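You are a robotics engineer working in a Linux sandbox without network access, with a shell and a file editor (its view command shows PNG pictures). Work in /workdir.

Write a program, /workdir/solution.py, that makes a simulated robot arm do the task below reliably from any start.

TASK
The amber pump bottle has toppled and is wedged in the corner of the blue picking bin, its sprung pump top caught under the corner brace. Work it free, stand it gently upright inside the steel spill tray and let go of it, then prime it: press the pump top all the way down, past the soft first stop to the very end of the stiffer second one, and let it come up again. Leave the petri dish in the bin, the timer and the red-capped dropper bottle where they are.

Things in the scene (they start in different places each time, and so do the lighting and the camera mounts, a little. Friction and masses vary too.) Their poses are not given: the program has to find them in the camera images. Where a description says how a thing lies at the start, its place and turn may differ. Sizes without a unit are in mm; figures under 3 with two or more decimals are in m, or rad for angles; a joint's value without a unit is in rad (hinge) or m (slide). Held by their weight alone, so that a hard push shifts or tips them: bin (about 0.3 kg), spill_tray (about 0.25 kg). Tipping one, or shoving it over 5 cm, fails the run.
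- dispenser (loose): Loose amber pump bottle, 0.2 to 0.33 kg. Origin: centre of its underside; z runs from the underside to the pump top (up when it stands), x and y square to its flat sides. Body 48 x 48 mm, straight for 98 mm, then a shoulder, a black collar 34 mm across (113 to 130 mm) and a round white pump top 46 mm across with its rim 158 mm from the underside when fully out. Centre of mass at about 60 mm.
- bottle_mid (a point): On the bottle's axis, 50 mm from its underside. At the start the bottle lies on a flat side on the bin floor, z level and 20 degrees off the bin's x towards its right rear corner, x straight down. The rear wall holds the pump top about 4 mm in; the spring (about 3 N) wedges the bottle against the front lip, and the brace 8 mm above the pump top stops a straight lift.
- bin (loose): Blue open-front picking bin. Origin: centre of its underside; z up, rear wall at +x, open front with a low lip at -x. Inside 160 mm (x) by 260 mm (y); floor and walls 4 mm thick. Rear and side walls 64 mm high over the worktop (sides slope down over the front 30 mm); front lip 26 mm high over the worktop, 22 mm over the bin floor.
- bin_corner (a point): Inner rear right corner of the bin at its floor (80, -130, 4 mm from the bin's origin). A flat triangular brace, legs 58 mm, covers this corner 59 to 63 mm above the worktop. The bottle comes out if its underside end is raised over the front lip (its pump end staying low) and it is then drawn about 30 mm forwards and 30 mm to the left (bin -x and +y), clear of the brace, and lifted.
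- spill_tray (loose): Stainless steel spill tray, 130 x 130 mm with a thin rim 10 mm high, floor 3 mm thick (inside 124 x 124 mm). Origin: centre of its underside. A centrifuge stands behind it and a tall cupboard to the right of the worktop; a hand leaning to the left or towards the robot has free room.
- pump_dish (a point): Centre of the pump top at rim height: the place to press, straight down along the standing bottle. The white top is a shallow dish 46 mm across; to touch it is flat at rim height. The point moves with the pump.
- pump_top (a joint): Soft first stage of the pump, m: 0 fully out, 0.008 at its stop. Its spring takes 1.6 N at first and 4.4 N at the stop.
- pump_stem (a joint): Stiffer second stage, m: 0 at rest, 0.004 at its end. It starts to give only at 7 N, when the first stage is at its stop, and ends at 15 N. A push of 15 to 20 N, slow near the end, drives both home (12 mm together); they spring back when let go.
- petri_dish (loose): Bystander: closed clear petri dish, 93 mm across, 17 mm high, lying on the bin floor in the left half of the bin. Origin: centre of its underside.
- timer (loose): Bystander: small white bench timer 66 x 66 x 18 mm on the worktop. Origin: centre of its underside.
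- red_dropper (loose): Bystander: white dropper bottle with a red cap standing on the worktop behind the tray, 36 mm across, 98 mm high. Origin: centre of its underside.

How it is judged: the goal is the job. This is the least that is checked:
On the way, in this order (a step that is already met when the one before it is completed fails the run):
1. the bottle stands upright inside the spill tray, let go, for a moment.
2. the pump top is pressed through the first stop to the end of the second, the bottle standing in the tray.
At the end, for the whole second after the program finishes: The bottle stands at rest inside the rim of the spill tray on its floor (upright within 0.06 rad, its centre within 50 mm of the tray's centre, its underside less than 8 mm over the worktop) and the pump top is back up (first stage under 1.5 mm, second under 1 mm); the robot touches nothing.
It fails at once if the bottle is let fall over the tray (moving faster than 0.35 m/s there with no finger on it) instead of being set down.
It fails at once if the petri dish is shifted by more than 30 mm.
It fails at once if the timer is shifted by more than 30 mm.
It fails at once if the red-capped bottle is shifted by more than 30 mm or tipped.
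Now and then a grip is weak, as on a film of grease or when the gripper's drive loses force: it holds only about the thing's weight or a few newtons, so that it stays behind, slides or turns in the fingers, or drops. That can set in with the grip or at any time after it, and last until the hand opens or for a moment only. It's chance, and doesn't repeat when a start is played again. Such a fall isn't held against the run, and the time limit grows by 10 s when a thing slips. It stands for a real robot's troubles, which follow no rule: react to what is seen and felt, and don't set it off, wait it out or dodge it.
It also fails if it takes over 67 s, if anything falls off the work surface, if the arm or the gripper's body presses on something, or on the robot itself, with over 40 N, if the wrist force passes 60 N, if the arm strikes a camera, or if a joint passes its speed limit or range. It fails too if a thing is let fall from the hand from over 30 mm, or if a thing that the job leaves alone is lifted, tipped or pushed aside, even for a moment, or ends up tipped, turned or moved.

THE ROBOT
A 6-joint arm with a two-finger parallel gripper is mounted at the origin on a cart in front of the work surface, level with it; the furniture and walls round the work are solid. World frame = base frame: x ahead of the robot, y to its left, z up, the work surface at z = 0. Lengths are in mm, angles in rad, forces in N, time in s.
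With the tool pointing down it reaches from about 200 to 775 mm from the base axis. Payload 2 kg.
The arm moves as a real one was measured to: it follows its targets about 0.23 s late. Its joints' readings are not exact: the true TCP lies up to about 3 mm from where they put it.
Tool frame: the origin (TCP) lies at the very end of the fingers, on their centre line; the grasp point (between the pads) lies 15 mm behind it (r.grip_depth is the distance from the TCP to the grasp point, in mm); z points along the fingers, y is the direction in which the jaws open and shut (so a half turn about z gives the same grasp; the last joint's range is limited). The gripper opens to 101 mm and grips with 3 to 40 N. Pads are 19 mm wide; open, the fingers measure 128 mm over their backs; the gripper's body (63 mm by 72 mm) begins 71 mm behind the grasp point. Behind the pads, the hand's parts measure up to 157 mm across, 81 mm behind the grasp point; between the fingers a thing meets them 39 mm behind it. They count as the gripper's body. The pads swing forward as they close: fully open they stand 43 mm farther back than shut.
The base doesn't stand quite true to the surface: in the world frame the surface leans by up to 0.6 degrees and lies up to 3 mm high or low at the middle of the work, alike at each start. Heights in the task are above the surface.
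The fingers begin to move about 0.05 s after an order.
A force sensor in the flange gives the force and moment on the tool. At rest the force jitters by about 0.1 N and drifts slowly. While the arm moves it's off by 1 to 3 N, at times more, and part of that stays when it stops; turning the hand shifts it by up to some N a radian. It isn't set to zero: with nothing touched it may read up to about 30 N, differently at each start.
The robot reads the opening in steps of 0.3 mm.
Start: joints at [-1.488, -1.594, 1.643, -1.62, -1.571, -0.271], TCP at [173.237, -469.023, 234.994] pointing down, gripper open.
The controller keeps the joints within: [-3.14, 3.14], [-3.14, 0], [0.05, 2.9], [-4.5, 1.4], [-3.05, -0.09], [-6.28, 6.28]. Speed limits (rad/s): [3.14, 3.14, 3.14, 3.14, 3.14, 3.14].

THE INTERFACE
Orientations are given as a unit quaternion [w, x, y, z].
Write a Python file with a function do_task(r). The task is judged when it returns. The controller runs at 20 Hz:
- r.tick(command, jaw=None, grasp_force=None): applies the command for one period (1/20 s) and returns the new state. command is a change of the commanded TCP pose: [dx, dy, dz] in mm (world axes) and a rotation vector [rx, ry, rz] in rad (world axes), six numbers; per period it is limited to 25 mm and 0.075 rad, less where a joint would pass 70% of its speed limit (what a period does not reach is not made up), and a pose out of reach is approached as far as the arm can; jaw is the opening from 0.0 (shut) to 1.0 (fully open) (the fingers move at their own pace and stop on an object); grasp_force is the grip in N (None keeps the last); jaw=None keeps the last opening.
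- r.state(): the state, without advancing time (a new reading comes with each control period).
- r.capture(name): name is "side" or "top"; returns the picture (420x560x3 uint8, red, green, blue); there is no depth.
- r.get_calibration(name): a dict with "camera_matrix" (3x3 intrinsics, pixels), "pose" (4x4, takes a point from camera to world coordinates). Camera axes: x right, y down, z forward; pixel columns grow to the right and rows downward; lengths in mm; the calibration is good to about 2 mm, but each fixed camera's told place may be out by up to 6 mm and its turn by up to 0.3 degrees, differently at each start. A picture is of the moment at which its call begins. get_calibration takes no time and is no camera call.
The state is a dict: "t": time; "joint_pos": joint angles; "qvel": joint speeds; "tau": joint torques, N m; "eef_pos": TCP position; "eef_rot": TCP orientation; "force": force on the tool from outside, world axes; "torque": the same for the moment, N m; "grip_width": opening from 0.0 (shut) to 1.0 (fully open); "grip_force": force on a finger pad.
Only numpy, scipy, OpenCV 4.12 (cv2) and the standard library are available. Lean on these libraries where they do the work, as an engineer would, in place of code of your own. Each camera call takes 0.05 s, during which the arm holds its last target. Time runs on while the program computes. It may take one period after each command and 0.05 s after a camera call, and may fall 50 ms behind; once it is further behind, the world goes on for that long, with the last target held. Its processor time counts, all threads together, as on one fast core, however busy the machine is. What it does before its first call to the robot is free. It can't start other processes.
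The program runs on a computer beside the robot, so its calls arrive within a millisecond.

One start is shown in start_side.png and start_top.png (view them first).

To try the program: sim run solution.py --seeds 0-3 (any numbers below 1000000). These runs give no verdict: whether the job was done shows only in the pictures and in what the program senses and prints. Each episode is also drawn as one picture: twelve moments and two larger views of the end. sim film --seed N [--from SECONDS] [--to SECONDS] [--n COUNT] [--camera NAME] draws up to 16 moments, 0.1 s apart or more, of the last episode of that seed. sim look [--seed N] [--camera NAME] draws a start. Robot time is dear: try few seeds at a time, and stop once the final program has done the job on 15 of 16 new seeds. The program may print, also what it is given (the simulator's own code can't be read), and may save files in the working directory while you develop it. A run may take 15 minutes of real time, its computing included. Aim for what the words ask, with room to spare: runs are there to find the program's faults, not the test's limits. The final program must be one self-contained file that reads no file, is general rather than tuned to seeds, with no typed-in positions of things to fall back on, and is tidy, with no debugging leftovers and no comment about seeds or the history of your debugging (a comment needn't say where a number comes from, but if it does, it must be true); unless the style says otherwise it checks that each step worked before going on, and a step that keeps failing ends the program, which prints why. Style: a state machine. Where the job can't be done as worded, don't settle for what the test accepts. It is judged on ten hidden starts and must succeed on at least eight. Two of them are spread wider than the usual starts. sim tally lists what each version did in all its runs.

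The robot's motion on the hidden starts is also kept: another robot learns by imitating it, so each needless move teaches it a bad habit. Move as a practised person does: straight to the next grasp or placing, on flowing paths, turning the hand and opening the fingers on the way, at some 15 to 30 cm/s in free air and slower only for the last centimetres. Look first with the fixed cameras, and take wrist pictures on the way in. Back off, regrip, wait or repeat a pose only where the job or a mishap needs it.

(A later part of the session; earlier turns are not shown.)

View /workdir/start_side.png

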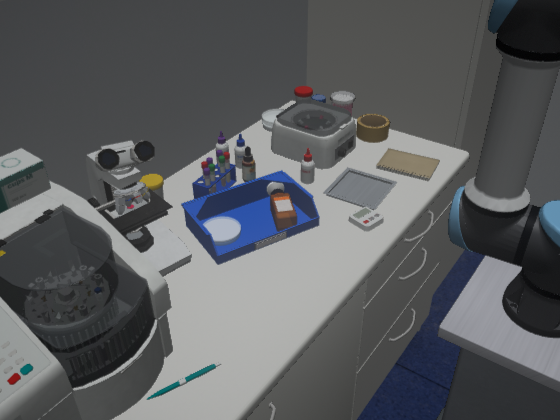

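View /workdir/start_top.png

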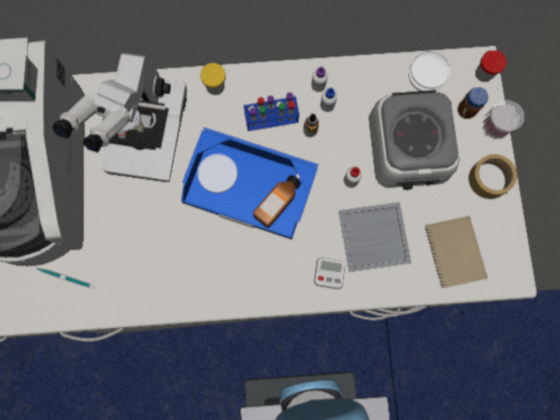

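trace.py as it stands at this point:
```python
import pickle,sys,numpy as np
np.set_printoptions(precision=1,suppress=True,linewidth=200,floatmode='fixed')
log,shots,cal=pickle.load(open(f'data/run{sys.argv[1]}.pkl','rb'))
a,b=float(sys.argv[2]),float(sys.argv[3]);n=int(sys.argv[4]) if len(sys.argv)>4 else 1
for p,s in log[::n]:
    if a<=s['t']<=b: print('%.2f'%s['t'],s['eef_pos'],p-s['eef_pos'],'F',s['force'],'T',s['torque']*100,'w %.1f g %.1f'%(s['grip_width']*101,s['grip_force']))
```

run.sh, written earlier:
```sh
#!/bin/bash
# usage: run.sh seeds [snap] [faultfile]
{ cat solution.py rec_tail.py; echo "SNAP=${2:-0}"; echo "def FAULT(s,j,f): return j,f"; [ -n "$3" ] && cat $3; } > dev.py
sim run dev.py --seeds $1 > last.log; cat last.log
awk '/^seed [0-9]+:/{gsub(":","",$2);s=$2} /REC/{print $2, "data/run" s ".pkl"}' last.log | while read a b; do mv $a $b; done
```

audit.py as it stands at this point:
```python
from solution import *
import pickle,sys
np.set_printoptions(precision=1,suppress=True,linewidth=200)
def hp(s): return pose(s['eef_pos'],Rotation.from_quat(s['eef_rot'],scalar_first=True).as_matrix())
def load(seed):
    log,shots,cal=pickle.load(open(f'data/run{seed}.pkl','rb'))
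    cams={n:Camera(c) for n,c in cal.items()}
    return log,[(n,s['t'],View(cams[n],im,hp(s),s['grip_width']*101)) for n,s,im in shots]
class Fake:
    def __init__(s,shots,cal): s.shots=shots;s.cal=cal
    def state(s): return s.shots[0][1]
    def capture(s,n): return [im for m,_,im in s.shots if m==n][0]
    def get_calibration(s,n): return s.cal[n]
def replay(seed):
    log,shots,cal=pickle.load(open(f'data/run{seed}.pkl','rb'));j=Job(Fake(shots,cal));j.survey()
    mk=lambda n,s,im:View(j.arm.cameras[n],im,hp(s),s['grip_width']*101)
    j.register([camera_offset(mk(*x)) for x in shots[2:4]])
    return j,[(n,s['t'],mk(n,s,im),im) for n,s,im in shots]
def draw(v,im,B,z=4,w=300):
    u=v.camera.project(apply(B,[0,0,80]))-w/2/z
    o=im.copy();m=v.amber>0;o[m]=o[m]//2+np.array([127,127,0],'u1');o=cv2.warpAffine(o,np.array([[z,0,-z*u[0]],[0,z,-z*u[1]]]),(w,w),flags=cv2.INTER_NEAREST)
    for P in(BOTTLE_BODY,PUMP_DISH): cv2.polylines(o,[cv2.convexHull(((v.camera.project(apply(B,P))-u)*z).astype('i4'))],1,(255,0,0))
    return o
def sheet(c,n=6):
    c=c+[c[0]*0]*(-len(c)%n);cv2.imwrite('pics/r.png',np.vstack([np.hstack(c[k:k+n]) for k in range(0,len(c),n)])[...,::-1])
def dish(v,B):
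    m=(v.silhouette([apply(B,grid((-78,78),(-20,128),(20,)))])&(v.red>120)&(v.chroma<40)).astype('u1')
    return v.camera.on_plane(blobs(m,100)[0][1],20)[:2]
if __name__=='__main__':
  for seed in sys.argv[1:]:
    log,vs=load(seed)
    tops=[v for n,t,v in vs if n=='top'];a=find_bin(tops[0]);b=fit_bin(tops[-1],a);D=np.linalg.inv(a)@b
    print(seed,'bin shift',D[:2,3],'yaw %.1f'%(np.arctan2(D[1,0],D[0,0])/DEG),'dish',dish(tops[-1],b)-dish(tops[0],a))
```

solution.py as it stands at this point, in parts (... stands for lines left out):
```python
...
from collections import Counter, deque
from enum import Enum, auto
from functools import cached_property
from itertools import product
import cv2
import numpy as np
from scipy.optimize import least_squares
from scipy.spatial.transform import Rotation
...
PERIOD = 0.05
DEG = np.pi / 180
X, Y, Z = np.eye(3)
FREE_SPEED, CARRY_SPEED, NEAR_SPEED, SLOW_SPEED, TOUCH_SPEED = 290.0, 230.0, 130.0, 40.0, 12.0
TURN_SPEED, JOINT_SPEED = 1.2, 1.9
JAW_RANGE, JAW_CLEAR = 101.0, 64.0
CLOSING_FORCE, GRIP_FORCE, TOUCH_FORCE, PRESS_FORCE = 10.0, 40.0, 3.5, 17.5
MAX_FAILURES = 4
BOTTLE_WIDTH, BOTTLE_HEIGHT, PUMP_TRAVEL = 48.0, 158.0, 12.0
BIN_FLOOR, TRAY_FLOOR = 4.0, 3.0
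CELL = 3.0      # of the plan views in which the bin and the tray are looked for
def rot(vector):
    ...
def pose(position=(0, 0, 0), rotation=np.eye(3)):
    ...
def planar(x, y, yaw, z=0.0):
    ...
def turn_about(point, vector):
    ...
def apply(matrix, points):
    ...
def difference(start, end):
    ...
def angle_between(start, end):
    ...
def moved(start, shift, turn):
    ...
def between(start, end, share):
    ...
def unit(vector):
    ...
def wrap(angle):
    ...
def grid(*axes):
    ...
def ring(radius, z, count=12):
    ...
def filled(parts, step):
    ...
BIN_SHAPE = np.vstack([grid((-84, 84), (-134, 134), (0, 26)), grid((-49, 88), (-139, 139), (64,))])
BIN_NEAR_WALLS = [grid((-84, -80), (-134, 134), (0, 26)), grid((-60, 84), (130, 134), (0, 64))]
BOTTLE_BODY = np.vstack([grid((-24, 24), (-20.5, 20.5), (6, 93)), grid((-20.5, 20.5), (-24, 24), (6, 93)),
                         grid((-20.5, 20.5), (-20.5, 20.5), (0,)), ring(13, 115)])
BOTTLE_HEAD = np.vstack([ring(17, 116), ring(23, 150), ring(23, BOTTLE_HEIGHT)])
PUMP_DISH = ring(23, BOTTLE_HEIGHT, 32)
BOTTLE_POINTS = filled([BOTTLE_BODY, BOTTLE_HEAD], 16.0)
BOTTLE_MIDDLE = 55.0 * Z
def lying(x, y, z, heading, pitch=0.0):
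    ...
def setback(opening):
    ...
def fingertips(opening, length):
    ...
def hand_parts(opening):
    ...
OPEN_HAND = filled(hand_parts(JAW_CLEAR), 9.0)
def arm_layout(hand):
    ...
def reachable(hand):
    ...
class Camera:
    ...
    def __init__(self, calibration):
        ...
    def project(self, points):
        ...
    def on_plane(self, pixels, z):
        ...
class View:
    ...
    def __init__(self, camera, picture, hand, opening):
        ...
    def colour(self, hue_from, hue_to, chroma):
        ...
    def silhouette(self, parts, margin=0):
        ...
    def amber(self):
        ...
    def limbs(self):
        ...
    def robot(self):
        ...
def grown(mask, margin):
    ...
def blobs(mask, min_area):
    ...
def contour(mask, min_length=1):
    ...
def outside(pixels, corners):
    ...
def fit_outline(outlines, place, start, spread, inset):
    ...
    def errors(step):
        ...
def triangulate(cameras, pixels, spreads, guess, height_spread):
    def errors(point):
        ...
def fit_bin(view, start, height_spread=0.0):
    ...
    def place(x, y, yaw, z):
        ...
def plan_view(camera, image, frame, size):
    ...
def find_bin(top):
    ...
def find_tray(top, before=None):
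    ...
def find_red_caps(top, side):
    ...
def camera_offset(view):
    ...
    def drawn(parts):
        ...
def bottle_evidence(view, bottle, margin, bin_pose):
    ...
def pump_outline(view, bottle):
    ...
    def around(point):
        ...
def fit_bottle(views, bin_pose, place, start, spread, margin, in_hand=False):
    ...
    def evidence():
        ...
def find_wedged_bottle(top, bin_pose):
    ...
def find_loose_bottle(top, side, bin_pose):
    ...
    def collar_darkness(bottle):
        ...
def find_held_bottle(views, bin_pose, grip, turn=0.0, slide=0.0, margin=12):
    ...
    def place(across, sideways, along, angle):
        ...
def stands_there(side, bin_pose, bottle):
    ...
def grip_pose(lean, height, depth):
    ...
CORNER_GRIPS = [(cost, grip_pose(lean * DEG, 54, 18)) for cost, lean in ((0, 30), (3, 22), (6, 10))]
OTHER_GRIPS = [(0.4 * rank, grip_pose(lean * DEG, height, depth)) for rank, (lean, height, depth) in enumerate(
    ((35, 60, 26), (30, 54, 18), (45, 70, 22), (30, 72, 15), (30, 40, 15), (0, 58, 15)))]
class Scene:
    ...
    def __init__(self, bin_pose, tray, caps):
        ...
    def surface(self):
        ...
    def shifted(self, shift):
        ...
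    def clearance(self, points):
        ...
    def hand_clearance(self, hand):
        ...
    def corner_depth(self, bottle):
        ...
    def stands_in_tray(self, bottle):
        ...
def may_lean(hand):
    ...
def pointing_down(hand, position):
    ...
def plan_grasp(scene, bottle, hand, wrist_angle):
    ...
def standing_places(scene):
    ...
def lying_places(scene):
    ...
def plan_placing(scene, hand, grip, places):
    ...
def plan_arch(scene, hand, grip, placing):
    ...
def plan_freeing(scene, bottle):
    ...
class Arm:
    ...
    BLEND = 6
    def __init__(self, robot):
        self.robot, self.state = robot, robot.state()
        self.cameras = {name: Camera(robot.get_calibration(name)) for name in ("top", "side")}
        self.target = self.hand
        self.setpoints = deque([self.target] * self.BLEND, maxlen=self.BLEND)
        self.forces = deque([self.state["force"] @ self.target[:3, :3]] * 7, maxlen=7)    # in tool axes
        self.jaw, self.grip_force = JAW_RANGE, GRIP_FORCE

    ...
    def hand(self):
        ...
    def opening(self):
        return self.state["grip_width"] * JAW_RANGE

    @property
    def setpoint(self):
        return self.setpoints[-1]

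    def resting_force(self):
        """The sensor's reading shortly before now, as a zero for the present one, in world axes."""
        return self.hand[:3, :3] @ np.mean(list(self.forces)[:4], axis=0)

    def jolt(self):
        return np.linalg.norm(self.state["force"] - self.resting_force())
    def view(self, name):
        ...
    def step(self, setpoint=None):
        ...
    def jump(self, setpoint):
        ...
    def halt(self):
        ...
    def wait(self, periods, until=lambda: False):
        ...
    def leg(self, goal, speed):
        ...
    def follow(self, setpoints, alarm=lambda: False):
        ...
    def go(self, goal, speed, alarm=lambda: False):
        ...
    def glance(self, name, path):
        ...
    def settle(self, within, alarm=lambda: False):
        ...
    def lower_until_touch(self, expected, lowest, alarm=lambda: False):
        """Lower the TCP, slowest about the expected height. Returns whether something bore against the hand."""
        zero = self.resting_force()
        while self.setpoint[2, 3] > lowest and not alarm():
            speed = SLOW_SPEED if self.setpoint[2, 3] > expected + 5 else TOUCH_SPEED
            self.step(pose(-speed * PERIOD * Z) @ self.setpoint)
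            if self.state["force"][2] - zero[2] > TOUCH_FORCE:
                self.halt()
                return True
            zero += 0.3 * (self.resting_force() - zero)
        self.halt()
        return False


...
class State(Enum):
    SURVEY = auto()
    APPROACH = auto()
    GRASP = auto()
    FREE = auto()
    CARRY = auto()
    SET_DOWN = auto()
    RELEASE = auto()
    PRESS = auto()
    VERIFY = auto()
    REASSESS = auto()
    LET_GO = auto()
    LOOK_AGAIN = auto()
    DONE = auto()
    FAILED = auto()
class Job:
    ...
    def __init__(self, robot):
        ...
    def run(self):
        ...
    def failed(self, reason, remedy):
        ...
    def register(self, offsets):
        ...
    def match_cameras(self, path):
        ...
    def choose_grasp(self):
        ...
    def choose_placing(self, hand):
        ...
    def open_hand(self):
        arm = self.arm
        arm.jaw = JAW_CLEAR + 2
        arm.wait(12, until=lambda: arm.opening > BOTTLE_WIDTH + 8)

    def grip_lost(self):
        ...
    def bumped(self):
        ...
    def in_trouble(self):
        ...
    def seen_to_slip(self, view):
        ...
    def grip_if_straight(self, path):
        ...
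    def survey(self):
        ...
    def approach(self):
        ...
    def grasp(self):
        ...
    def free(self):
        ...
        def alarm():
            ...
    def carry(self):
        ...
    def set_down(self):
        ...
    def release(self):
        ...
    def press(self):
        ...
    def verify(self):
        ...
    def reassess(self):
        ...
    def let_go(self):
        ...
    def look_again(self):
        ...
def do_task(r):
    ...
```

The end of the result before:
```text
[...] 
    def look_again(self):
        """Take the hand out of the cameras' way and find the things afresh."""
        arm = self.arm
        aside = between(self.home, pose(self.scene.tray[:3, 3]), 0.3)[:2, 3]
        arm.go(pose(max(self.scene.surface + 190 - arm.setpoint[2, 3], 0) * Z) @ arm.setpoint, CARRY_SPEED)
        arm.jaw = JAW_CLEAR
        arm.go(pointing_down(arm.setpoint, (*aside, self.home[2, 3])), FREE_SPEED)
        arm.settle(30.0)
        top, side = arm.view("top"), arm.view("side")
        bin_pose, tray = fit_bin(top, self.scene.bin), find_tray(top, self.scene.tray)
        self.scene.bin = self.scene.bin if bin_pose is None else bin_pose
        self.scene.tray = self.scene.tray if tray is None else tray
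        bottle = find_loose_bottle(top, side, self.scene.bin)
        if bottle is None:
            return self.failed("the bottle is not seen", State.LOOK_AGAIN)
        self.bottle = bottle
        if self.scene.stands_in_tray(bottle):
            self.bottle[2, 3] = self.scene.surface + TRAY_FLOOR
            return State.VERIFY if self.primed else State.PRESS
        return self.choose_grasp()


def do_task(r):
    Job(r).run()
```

```bash
cd /workdir && ./run.sh 404-407 | grep -v -e REC -e drawn -e printed; python3 check.py 404 405 406 407
```

View /workdir/pics/r.png

```text
seed 404: ran (14.78 s, 0.08 s of it while the program computed)
  peaks (forces smoothed over 0.04 s; joint_speed as a share of its limit): {'wrist_N': 20.5, 'joint_speed': 0.6}
    The bottle stands in the tray, primed.
seed 405: ran (14.69 s, 0.09 s of it while the program computed)
  peaks (forces smoothed over 0.04 s; joint_speed as a share of its limit): {'wrist_N': 21.12, 'joint_speed': 0.61}
    The bottle stands in the tray, primed.
seed 406: ran (16.41 s, 0.26 s of it while the program computed)
  peaks (forces smoothed over 0.04 s; joint_speed as a share of its limit): {'wrist_N': 21.34, 'joint_speed': 0.53}
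    8.3 s, RELEASE: the hand bumped into something
    The bottle stands in the tray, primed.
seed 407: ran (14.8 s, 0.1 s of it while the program computed)
  peaks (forces smoothed over 0.04 s; joint_speed as a share of its limit): {'wrist_N': 19.41, 'joint_speed': 0.62}
    The bottle stands in the tray, primed.
4 run
404 surf 0.2 bin [ 1.  -0.3] dish [ 0.5 -0.5] | bottle-tray [-2.5  5.8] ov 0.96 press off [-0.4  3.8] peak 20.1 travel 12.3 zend 148.7 | slip [0.6, 0.5] held 0.91 4 0.5
405 surf 0.4 bin [ 1.2 -0.5] dish [0.5 0.1] | bottle-tray [2.8 6.3] ov 0.92 press off [3.9 4. ] peak 21.0 travel 12.9 zend 148.3 | slip [2.3, 2.0] held 0.89 5 0.4
406 surf -0.6 bin [ 1.5 -0.1] dish [0.6 0.1] | bottle-tray [2.5 6.4] ov 0.92 press off [-2.   4.4] peak 21.3 travel 12.4 zend 149.0 | slip [1.7, 1.6] held 0.92 2 0.8
407 surf 1.0 bin [ 1.1 -0.5] dish [ 0.5 -0.1] | bottle-tray [-1.   2.4] ov 0.91 press off [-3.1  4.7] peak 19.1 travel 12.4 zend 148.3 | slip [0.9, 1.0] held 0.91 5 2.7
```

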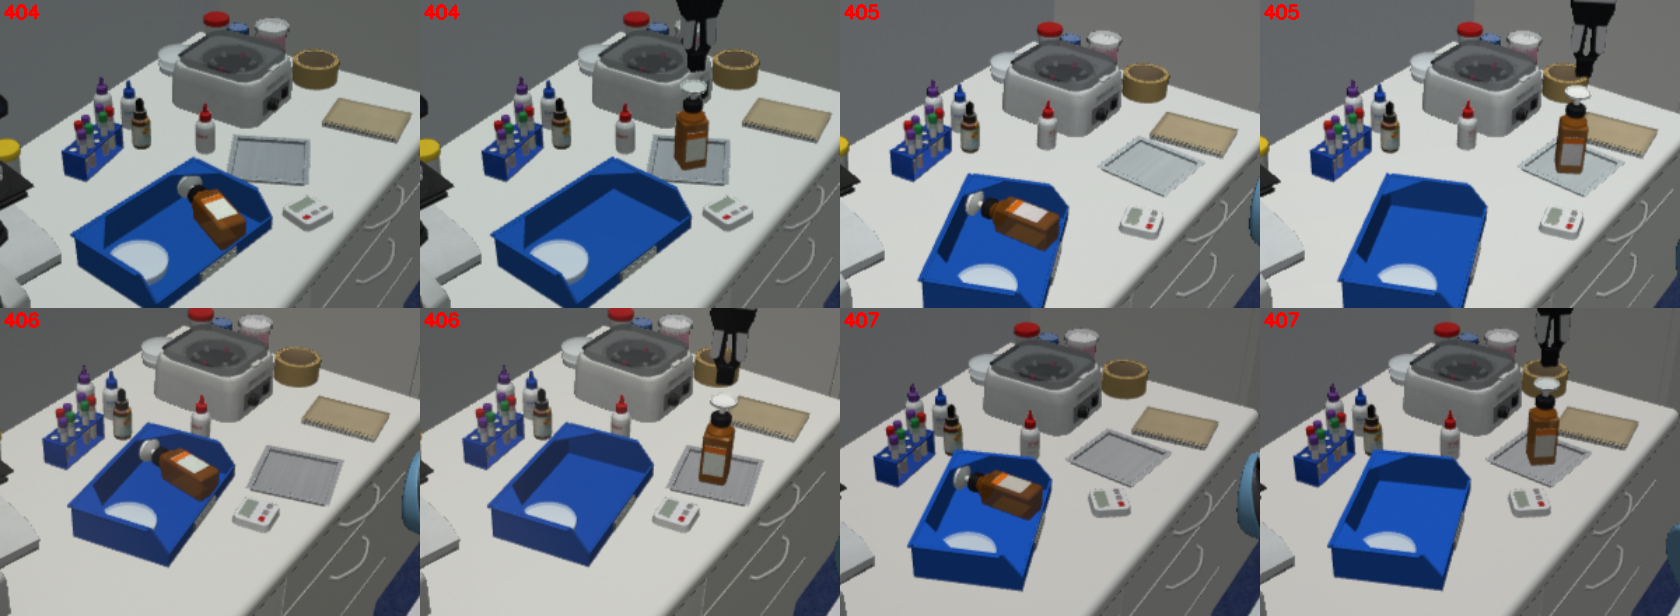

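```bash
cd /workdir && python3 trace.py 406 6.8 9.2 1
```

```text
6.83 [478.5 -62.6 102.2] [-23.5 -31.1  -0.9] F [ 4.0 -4.5 -3.0] T [158.1  55.0 -33.3] w 47.5 g 39.2
6.88 [474.4 -69.9 101.0] [-23.7 -30.6  -0.7] F [ 3.8 -5.5 -3.4] T [163.8  61.9 -30.7] w 47.5 g 39.2
6.93 [470.2 -77.2  99.8] [-23.1 -29.0  -1.6] F [ 3.5 -5.3 -2.9] T [173.1  67.9 -36.2] w 47.5 g 39.2
6.98 [466.2 -84.3  98.6] [-21.8 -26.4  -3.5] F [ 3.1 -4.3 -3.1] T [176.8  72.4 -36.1] w 47.5 g 39.2
7.03 [462.1 -90.9  97.2] [-19.9 -23.0  -5.5] F [ 2.8 -4.3 -3.0] T [183.0  73.3 -36.8] w 47.5 g 39.2
7.08 [458.3 -96.9  95.6] [-17.3 -19.2  -7.3] F [ 3.6 -4.6 -3.2] T [186.5  78.5 -41.4] w 47.5 g 39.2
7.18 [ 451.2 -106.3   91.7] [-10.9 -10.9 -10.9] F [ 4.4 -4.2 -3.9] T [205.5  86.9 -44.4] w 47.5 g 39.2
7.28 [ 446.1 -111.9   87.4] [ -5.9  -5.4 -11.5] F [ 4.5 -5.0 -3.5] T [209.8  86.8 -46.0] w 47.5 g 39.2
7.33 [ 444.3 -113.6   84.9] [ -4.1  -3.7 -11.1] F [ 4.2 -5.6 -3.9] T [204.3  83.0 -41.3] w 47.5 g 39.2
7.38 [ 443.1 -114.8   82.3] [ -2.8  -2.5 -10.5] F [ 4.7 -5.3 -4.3] T [205.6  87.0 -43.6] w 47.5 g 39.2
7.43 [ 442.2 -115.6   79.7] [-1.9 -1.7 -9.9] F [ 4.3 -4.6 -3.8] T [210.3  83.4 -39.1] w 47.5 g 39.2
7.48 [ 441.5 -116.1   77.3] [-1.3 -1.1 -9.4] F [ 3.9 -4.6 -4.2] T [208.9  84.5 -36.9] w 47.5 g 39.2
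7.53 [ 441.1 -116.5   75.0] [-0.9 -0.8 -9.1] F [ 4.8 -5.1 -3.5] T [209.8  84.2 -38.5] w 47.5 g 39.2
7.58 [ 440.8 -116.7   72.8] [-0.6 -0.5 -8.9] F [ 4.8 -5.5 -3.8] T [208.4  83.9 -39.4] w 47.5 g 39.2
7.63 [ 440.6 -116.9   70.6] [-0.4 -0.4 -8.8] F [ 5.3 -5.0 -3.8] T [205.7  84.4 -40.8] w 47.5 g 39.2
7.68 [ 440.5 -117.0   68.6] [-0.3 -0.3 -8.5] F [ 5.2 -5.2 -3.4] T [209.0  83.8 -41.6] w 47.5 g 39.2
7.73 [ 440.4 -117.0   66.5] [-0.2 -0.2 -7.9] F [ 5.1 -4.8 -3.7] T [209.4  83.8 -39.6] w 47.5 g 39.2
7.78 [ 440.3 -117.1   64.5] [-0.1 -0.2 -7.3] F [ 4.7 -5.8 -3.4] T [210.9  83.3 -39.7] w 47.5 g 39.2
7.83 [ 440.3 -117.1   62.7] [-0.0 -0.1 -6.5] F [ 4.6 -5.2 -3.5] T [209.1  84.3 -39.1] w 47.5 g 39.2
7.88 [ 440.2 -117.1   61.0] [-0.0 -0.1 -5.6] F [ 5.1 -5.5 -3.4] T [210.0  84.3 -40.5] w 47.5 g 39.2
7.93 [ 440.2 -117.1   59.5] [ 0.0 -0.1 -4.7] F [ 5.0 -5.3 -3.4] T [215.3  82.2 -40.5] w 47.5 g 39.2
7.98 [ 440.2 -117.1   58.1] [ 0.0 -0.1 -4.0] F [ 5.0 -4.9 -3.1] T [205.9  77.5 -34.7] w 47.5 g 39.3
8.03 [ 440.3 -117.4   57.8] [-0.1  0.2 -4.2] F [ 4.0 -3.1 10.1] T [-109.8    0.3  -47.6] w 47.5 g 38.9
8.08 [ 440.4 -117.7   57.7] [-0.1  0.2  0.1] F [ 3.6 -2.3 18.0] T [-284.6  -40.3  -59.9] w 47.5 g 38.7
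8.13 [ 440.5 -117.9   57.7] [-0.2  0.4  0.1] F [ 3.0 -2.2 19.3] T [-335.9  -50.3  -67.1] w 47.5 g 38.7
8.18 [ 440.4 -117.4   56.5] [-0.1 -0.0  1.3] F [ 5.2 -5.0 -1.5] T [157.9  64.0 -40.6] w 52.6 g 0.0
8.23 [ 440.3 -117.3   56.4] [ 0.0 -0.1  1.3] F [ 4.4 -5.3 -0.7] T [146.7  57.9 -40.6] w 58.9 g 0.0
8.28 [ 440.3 -117.3   56.8] [-0.1  0.2  2.1] F [ 4.4 -5.4 -0.7] T [141.7  59.9 -39.2] w 64.9 g 0.0
8.33 [ 440.3 -117.4   57.1] [ 0.0  0.0 -0.3] F [ 4.4 -5.4 -1.1] T [145.6  59.7 -38.9] w 65.9 g 0.0
8.38 [ 440.3 -117.3   57.4] [0.0 0.0 1.2] F [ 4.6 -5.2 -0.8] T [140.7  56.1 -38.1] w 65.9 g 0.0
8.43 [ 440.3 -117.4   57.6] [0.0 0.0 4.7] F [ 4.8 -5.3 -1.1] T [143.6  57.9 -39.0] w 65.9 g 0.0
8.48 [ 440.3 -117.3   58.0] [ 0.0 -0.0  9.9] F [ 4.5 -4.9 -1.1] T [147.7  59.6 -37.8] w 65.9 g 0.0
8.53 [ 440.2 -117.3   59.1] [ 0.0 -0.0 16.1] F [ 4.8 -5.1 -1.3] T [149.4  61.1 -39.7] w 65.9 g 0.0
8.58 [ 440.2 -117.3   61.5] [ 0.0 -0.0 22.9] F [ 4.6 -5.3 -1.9] T [150.9  62.1 -37.6] w 65.9 g 0.0
8.63 [ 440.3 -117.4   65.2] [ 0.0  0.0 30.3] F [ 4.9 -4.8 -2.3] T [149.9  64.1 -40.5] w 65.9 g 0.0
8.68 [ 440.4 -117.4   70.5] [-0.1  0.0 36.1] F [ 5.1 -5.6 -1.6] T [151.4  62.5 -41.4] w 65.9 g 0.0
8.73 [ 440.6 -117.3   77.3] [-0.3 -0.0 40.3] F [ 4.6 -5.4 -1.6] T [148.9  62.8 -37.7] w 65.9 g 0.0
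8.78 [ 440.8 -117.3   85.4] [-0.5 -0.0 43.2] F [ 5.1 -4.8 -1.7] T [144.5  63.2 -39.0] w 65.9 g 0.0
8.83 [ 441.0 -117.3   94.4] [-0.7 -0.0 45.3] F [ 5.6 -4.8 -1.0] T [147.5  60.5 -39.4] w 65.9 g 0.0
8.88 [ 441.2 -117.3  104.1] [-1.0 -0.0 46.6] F [ 4.5 -5.2 -1.7] T [142.3  61.9 -35.1] w 65.9 g 0.0
8.93 [ 441.4 -117.3  114.3] [-1.1 -0.1 47.5] F [ 4.9 -6.5 -2.2] T [141.7  61.8 -41.3] w 65.9 g 0.0
8.98 [ 441.6 -117.3  124.7] [-2.7 -1.9 46.6] F [ 4.5 -6.0 -1.7] T [141.6  61.6 -38.2] w 65.9 g 0.0
9.03 [ 441.6 -117.4  135.3] [-5.6 -5.5 44.1] F [ 4.3 -5.0 -1.0] T [142.3  58.3 -35.4] w 64.0 g 0.0
9.08 [ 441.3 -117.9  145.6] [ -9.5 -10.6  40.4] F [ 5.8 -4.6 -1.7] T [141.2  58.0 -33.6] w 64.0 g 0.0
9.13 [ 440.3 -119.4  155.4] [-14.2 -16.6  35.7] F [ 5.1 -4.6 -1.6] T [142.6  58.2 -30.9] w 64.0 g 0.0
9.18 [ 438.5 -122.0  164.3] [-19.5 -23.3  30.3] F [ 5.6 -4.9 -1.9] T [145.4  55.3 -33.2] w 64.0 g 0.0
```

```bash
cd /workdir && cat audit.py | head -60; cat > setdown.py <<'E'
from audit import *
for seed in sys.argv[1:]:
    log,shots,cal=pickle.load(open(f'data/run{seed}.pkl','rb'));j,V=replay(seed);S=[s for _,s in log]
    z=np.array([s['eef_pos'][2] for s in S]);F=np.array([s['force'][2] for s in S]);w=np.array([s['grip_width'] for s in S])*101;g=np.array([s['grip_force'] for s in S])
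    k=max(i for i in range(len(z)) if g[i]>30 and w[i]>40)
    f0=np.median(F[k-14:k-6]);t=max(i for i in range(k+1) if F[i]-f0<1.5)
    exp=j.scene.surface+3+j.grip[2,3]
    print(seed,'touch-exp %.1f'%(z[t]-exp),'speed %.0f'%((z[t-1]-z[t])/.05),'peak %.1f'%(F[t:k+3].max()-f0))
E
python3 setdown.py $(ls data | grep -oE 'run[234]0[0-9]' | sed s/run//)
```

```text
from solution import *
import pickle,sys
np.set_printoptions(precision=1,suppress=True,linewidth=200)
def hp(s): return pose(s['eef_pos'],Rotation.from_quat(s['eef_rot'],scalar_first=True).as_matrix())
def load(seed):
    log,shots,cal=pickle.load(open(f'data/run{seed}.pkl','rb'))
    cams={n:Camera(c) for n,c in cal.items()}
    return log,[(n,s['t'],View(cams[n],im,hp(s),s['grip_width']*101)) for n,s,im in shots]
class Fake:
    def __init__(s,shots,cal): s.shots=shots;s.cal=cal
    def state(s): return s.shots[0][1]
    def capture(s,n): return [im for m,_,im in s.shots if m==n][0]
    def get_calibration(s,n): return s.cal[n]
def replay(seed):
    log,shots,cal=pickle.load(open(f'data/run{seed}.pkl','rb'));j=Job(Fake(shots,cal));j.survey()
    mk=lambda n,s,im:View(j.arm.cameras[n],im,hp(s),s['grip_width']*101)
    j.register([camera_offset(mk(*x)) for x in shots[2:4]])
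    return j,[(n,s['t'],mk(n,s,im),im) for n,s,im in shots]
def draw(v,im,B,z=4,w=300):
    u=v.camera.project(apply(B,[0,0,80]))-w/2/z
    o=im.copy();m=v.amber>0;o[m]=o[m]//2+np.array([127,127,0],'u1');o=cv2.warpAffine(o,np.array([[z,0,-z*u[0]],[0,z,-z*u[1]]]),(w,w),flags=cv2.INTER_NEAREST)
    for P in(BOTTLE_BODY,PUMP_DISH): cv2.polylines(o,[cv2.convexHull(((v.camera.project(apply(B,P))-u)*z).astype('i4'))],1,(255,0,0))
    return o
def sheet(c,n=6):
    c=c+[c[0]*0]*(-len(c)%n);cv2.imwrite('pics/r.png',np.vstack([np.hstack(c[k:k+n]) for k in range(0,len(c),n)])[...,::-1])
def dish(v,B):
    m=(v.silhouette([apply(B,grid((-78,78),(-20,128),(20,)))])&(v.red>120)&(v.chroma<40)).astype('u1')
    return v.camera.on_plane(blobs(m,100)[0][1],20)[:2]
if __name__=='__main__':
  for seed in sys.argv[1:]:
    log,vs=load(seed)
    tops=[v for n,t,v in vs if n=='top'];a=find_bin(tops[0]);b=fit_bin(tops[-1],a);D=np.linalg.inv(a)@b
    print(seed,'bin shift',D[:2,3],'yaw %.1f'%(np.arctan2(D[1,0],D[0,0])/DEG),'dish',dish(tops[-1],b)-dish(tops[0],a))
200 touch-exp -1.7 speed 12 peak 10.2
201 touch-exp 0.1 speed 14 peak 12.6
202 touch-exp -2.4 speed 12 peak 12.8
203 touch-exp 0.1 speed 13 peak 9.5
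204 touch-exp 0.0 speed 14 peak 11.2
205 touch-exp 0.1 speed 13 peak 14.5
206 touch-exp 2.2 speed 17 peak 11.6
207 touch-exp -1.2 speed 13 peak 9.3
208 touch-exp 0.8 speed 15 peak 16.6
209 touch-exp 0.1 speed 13 peak 13.6
300 touch-exp 0.8 speed 15 peak 10.8
301 touch-exp 0.9 speed 14 peak 11.8
302 touch-exp -1.2 speed 13 peak 12.6
303 touch-exp 1.5 speed 16 peak 10.4
304 touch-exp 1.6 speed 16 peak 14.3
305 touch-exp -0.6 speed 13 peak 13.0
306 touch-exp 1.8 speed 15 peak 13.3
307 touch-exp 0.9 speed 14 peak 13.6
400 touch-exp -1.1 speed 12 peak 11.3
401 touch-exp 1.6 speed 16 peak 11.3
402 touch-exp 4.0 speed 23 peak 14.0
403 touch-exp 2.2 speed 17 peak 14.6
404 touch-exp -0.0 speed 13 peak 10.6
405 touch-exp 3.2 speed 19 peak 13.6
406 touch-exp 5.3 speed 27 peak 23.1
407 touch-exp -1.2 speed 13 peak 11.0
```

```bash
cd /workdir && cp solution.py v4.py && python3 - <<'E'
s=open('solution.py').read()
def rep(a,b):
    global s
    assert s.count(a)==1,a
    s=s.replace(a,b)
rep('''        self.forces = deque([self.state["force"] @ self.target[:3, :3]] * 7, maxlen=7)    # in tool axes
''','''        self.forces = deque(maxlen=7)   # in tool axes
        self.zero_force()
''')
rep('''    def resting_force(self):''','''    def zero_force(self):
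        """Forget earlier loads: take the present reading as that of a hand that touches nothing."""
        self.forces.extend([self.state["force"] @ self.hand[:3, :3]] * self.forces.maxlen)

    def resting_force(self):''')
rep('''until=lambda: arm.opening > BOTTLE_WIDTH + 8)
''','''until=lambda: arm.opening > BOTTLE_WIDTH + 8)
        arm.zero_force()
''')
rep("> expected + 5 else","> expected + 8 else")
open('solution.py','w').write(s)
E
awk 'length>120' solution.py; ./run.sh 500-503 | grep -v -e REC -e drawn -e printed; python3 check.py 500 501 502 503; python3 setdown.py 500 501 502 503
```

View /workdir/pics/r.png

```text
seed 500: ran (14.82 s, 0.07 s of it while the program computed)
  peaks (forces smoothed over 0.04 s; joint_speed as a share of its limit): {'wrist_N': 18.81, 'joint_speed': 0.62}
    The bottle stands in the tray, primed.
seed 501: ran (15.07 s, 0.07 s of it while the program computed)
  peaks (forces smoothed over 0.04 s; joint_speed as a share of its limit): {'wrist_N': 18.49, 'joint_speed': 0.62}
    The bottle stands in the tray, primed.
seed 502: ran (15.14 s, 0.09 s of it while the program computed)
  peaks (forces smoothed over 0.04 s; joint_speed as a share of its limit): {'wrist_N': 19.03, 'joint_speed': 0.62}
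    The bottle stands in the tray, primed.
seed 503: ran (14.47 s, 0.07 s of it while the program computed)
  peaks (forces smoothed over 0.04 s; joint_speed as a share of its limit): {'wrist_N': 20.0, 'joint_speed': 0.61}
    The bottle stands in the tray, primed.
4 run
500 surf -0.2 bin [ 1.  -0.5] dish [ 0.1 -0.1] | bottle-tray [2.2 1.7] ov 0.87 press off [-1.2  4.4] peak 19.3 travel 12.4 zend 148.3 | slip [2.2, 2.4] held 0.94 7 1.4
501 surf 0.3 bin [ 1.4 -0.5] dish [-0.  -0.3] | bottle-tray [0.4 1.2] ov 0.95 press off [ 1.9 -0.3] peak 19.3 travel 13.3 zend 148.9 | slip [0.8, 0.7] held 0.86 2 1.0
502 surf 0.4 bin [ 1.1 -0.4] dish [ 0.6 -0.3] | bottle-tray [-0.3  2.6] ov 0.89 press off [-0.2  2. ] peak 18.5 travel 13.2 zend 148.0 | slip [0.7, 0.7] held 0.96 3 0.3
503 surf -0.2 bin [ 1.1 -0.3] dish [ 0.2 -0.2] | bottle-tray [1.7 4.6] ov 0.93 press off [-5.7 13.1] peak 19.8 travel 13.1 zend 148.6 | slip [1.6, 1.5] held 0.77 20 6.4
500 touch-exp 3.5 speed 13 peak 10.9
501 touch-exp 0.4 speed 12 peak 9.8
502 touch-exp -0.3 speed 12 peak 11.1
503 touch-exp 3.5 speed 16 peak 11.7
```

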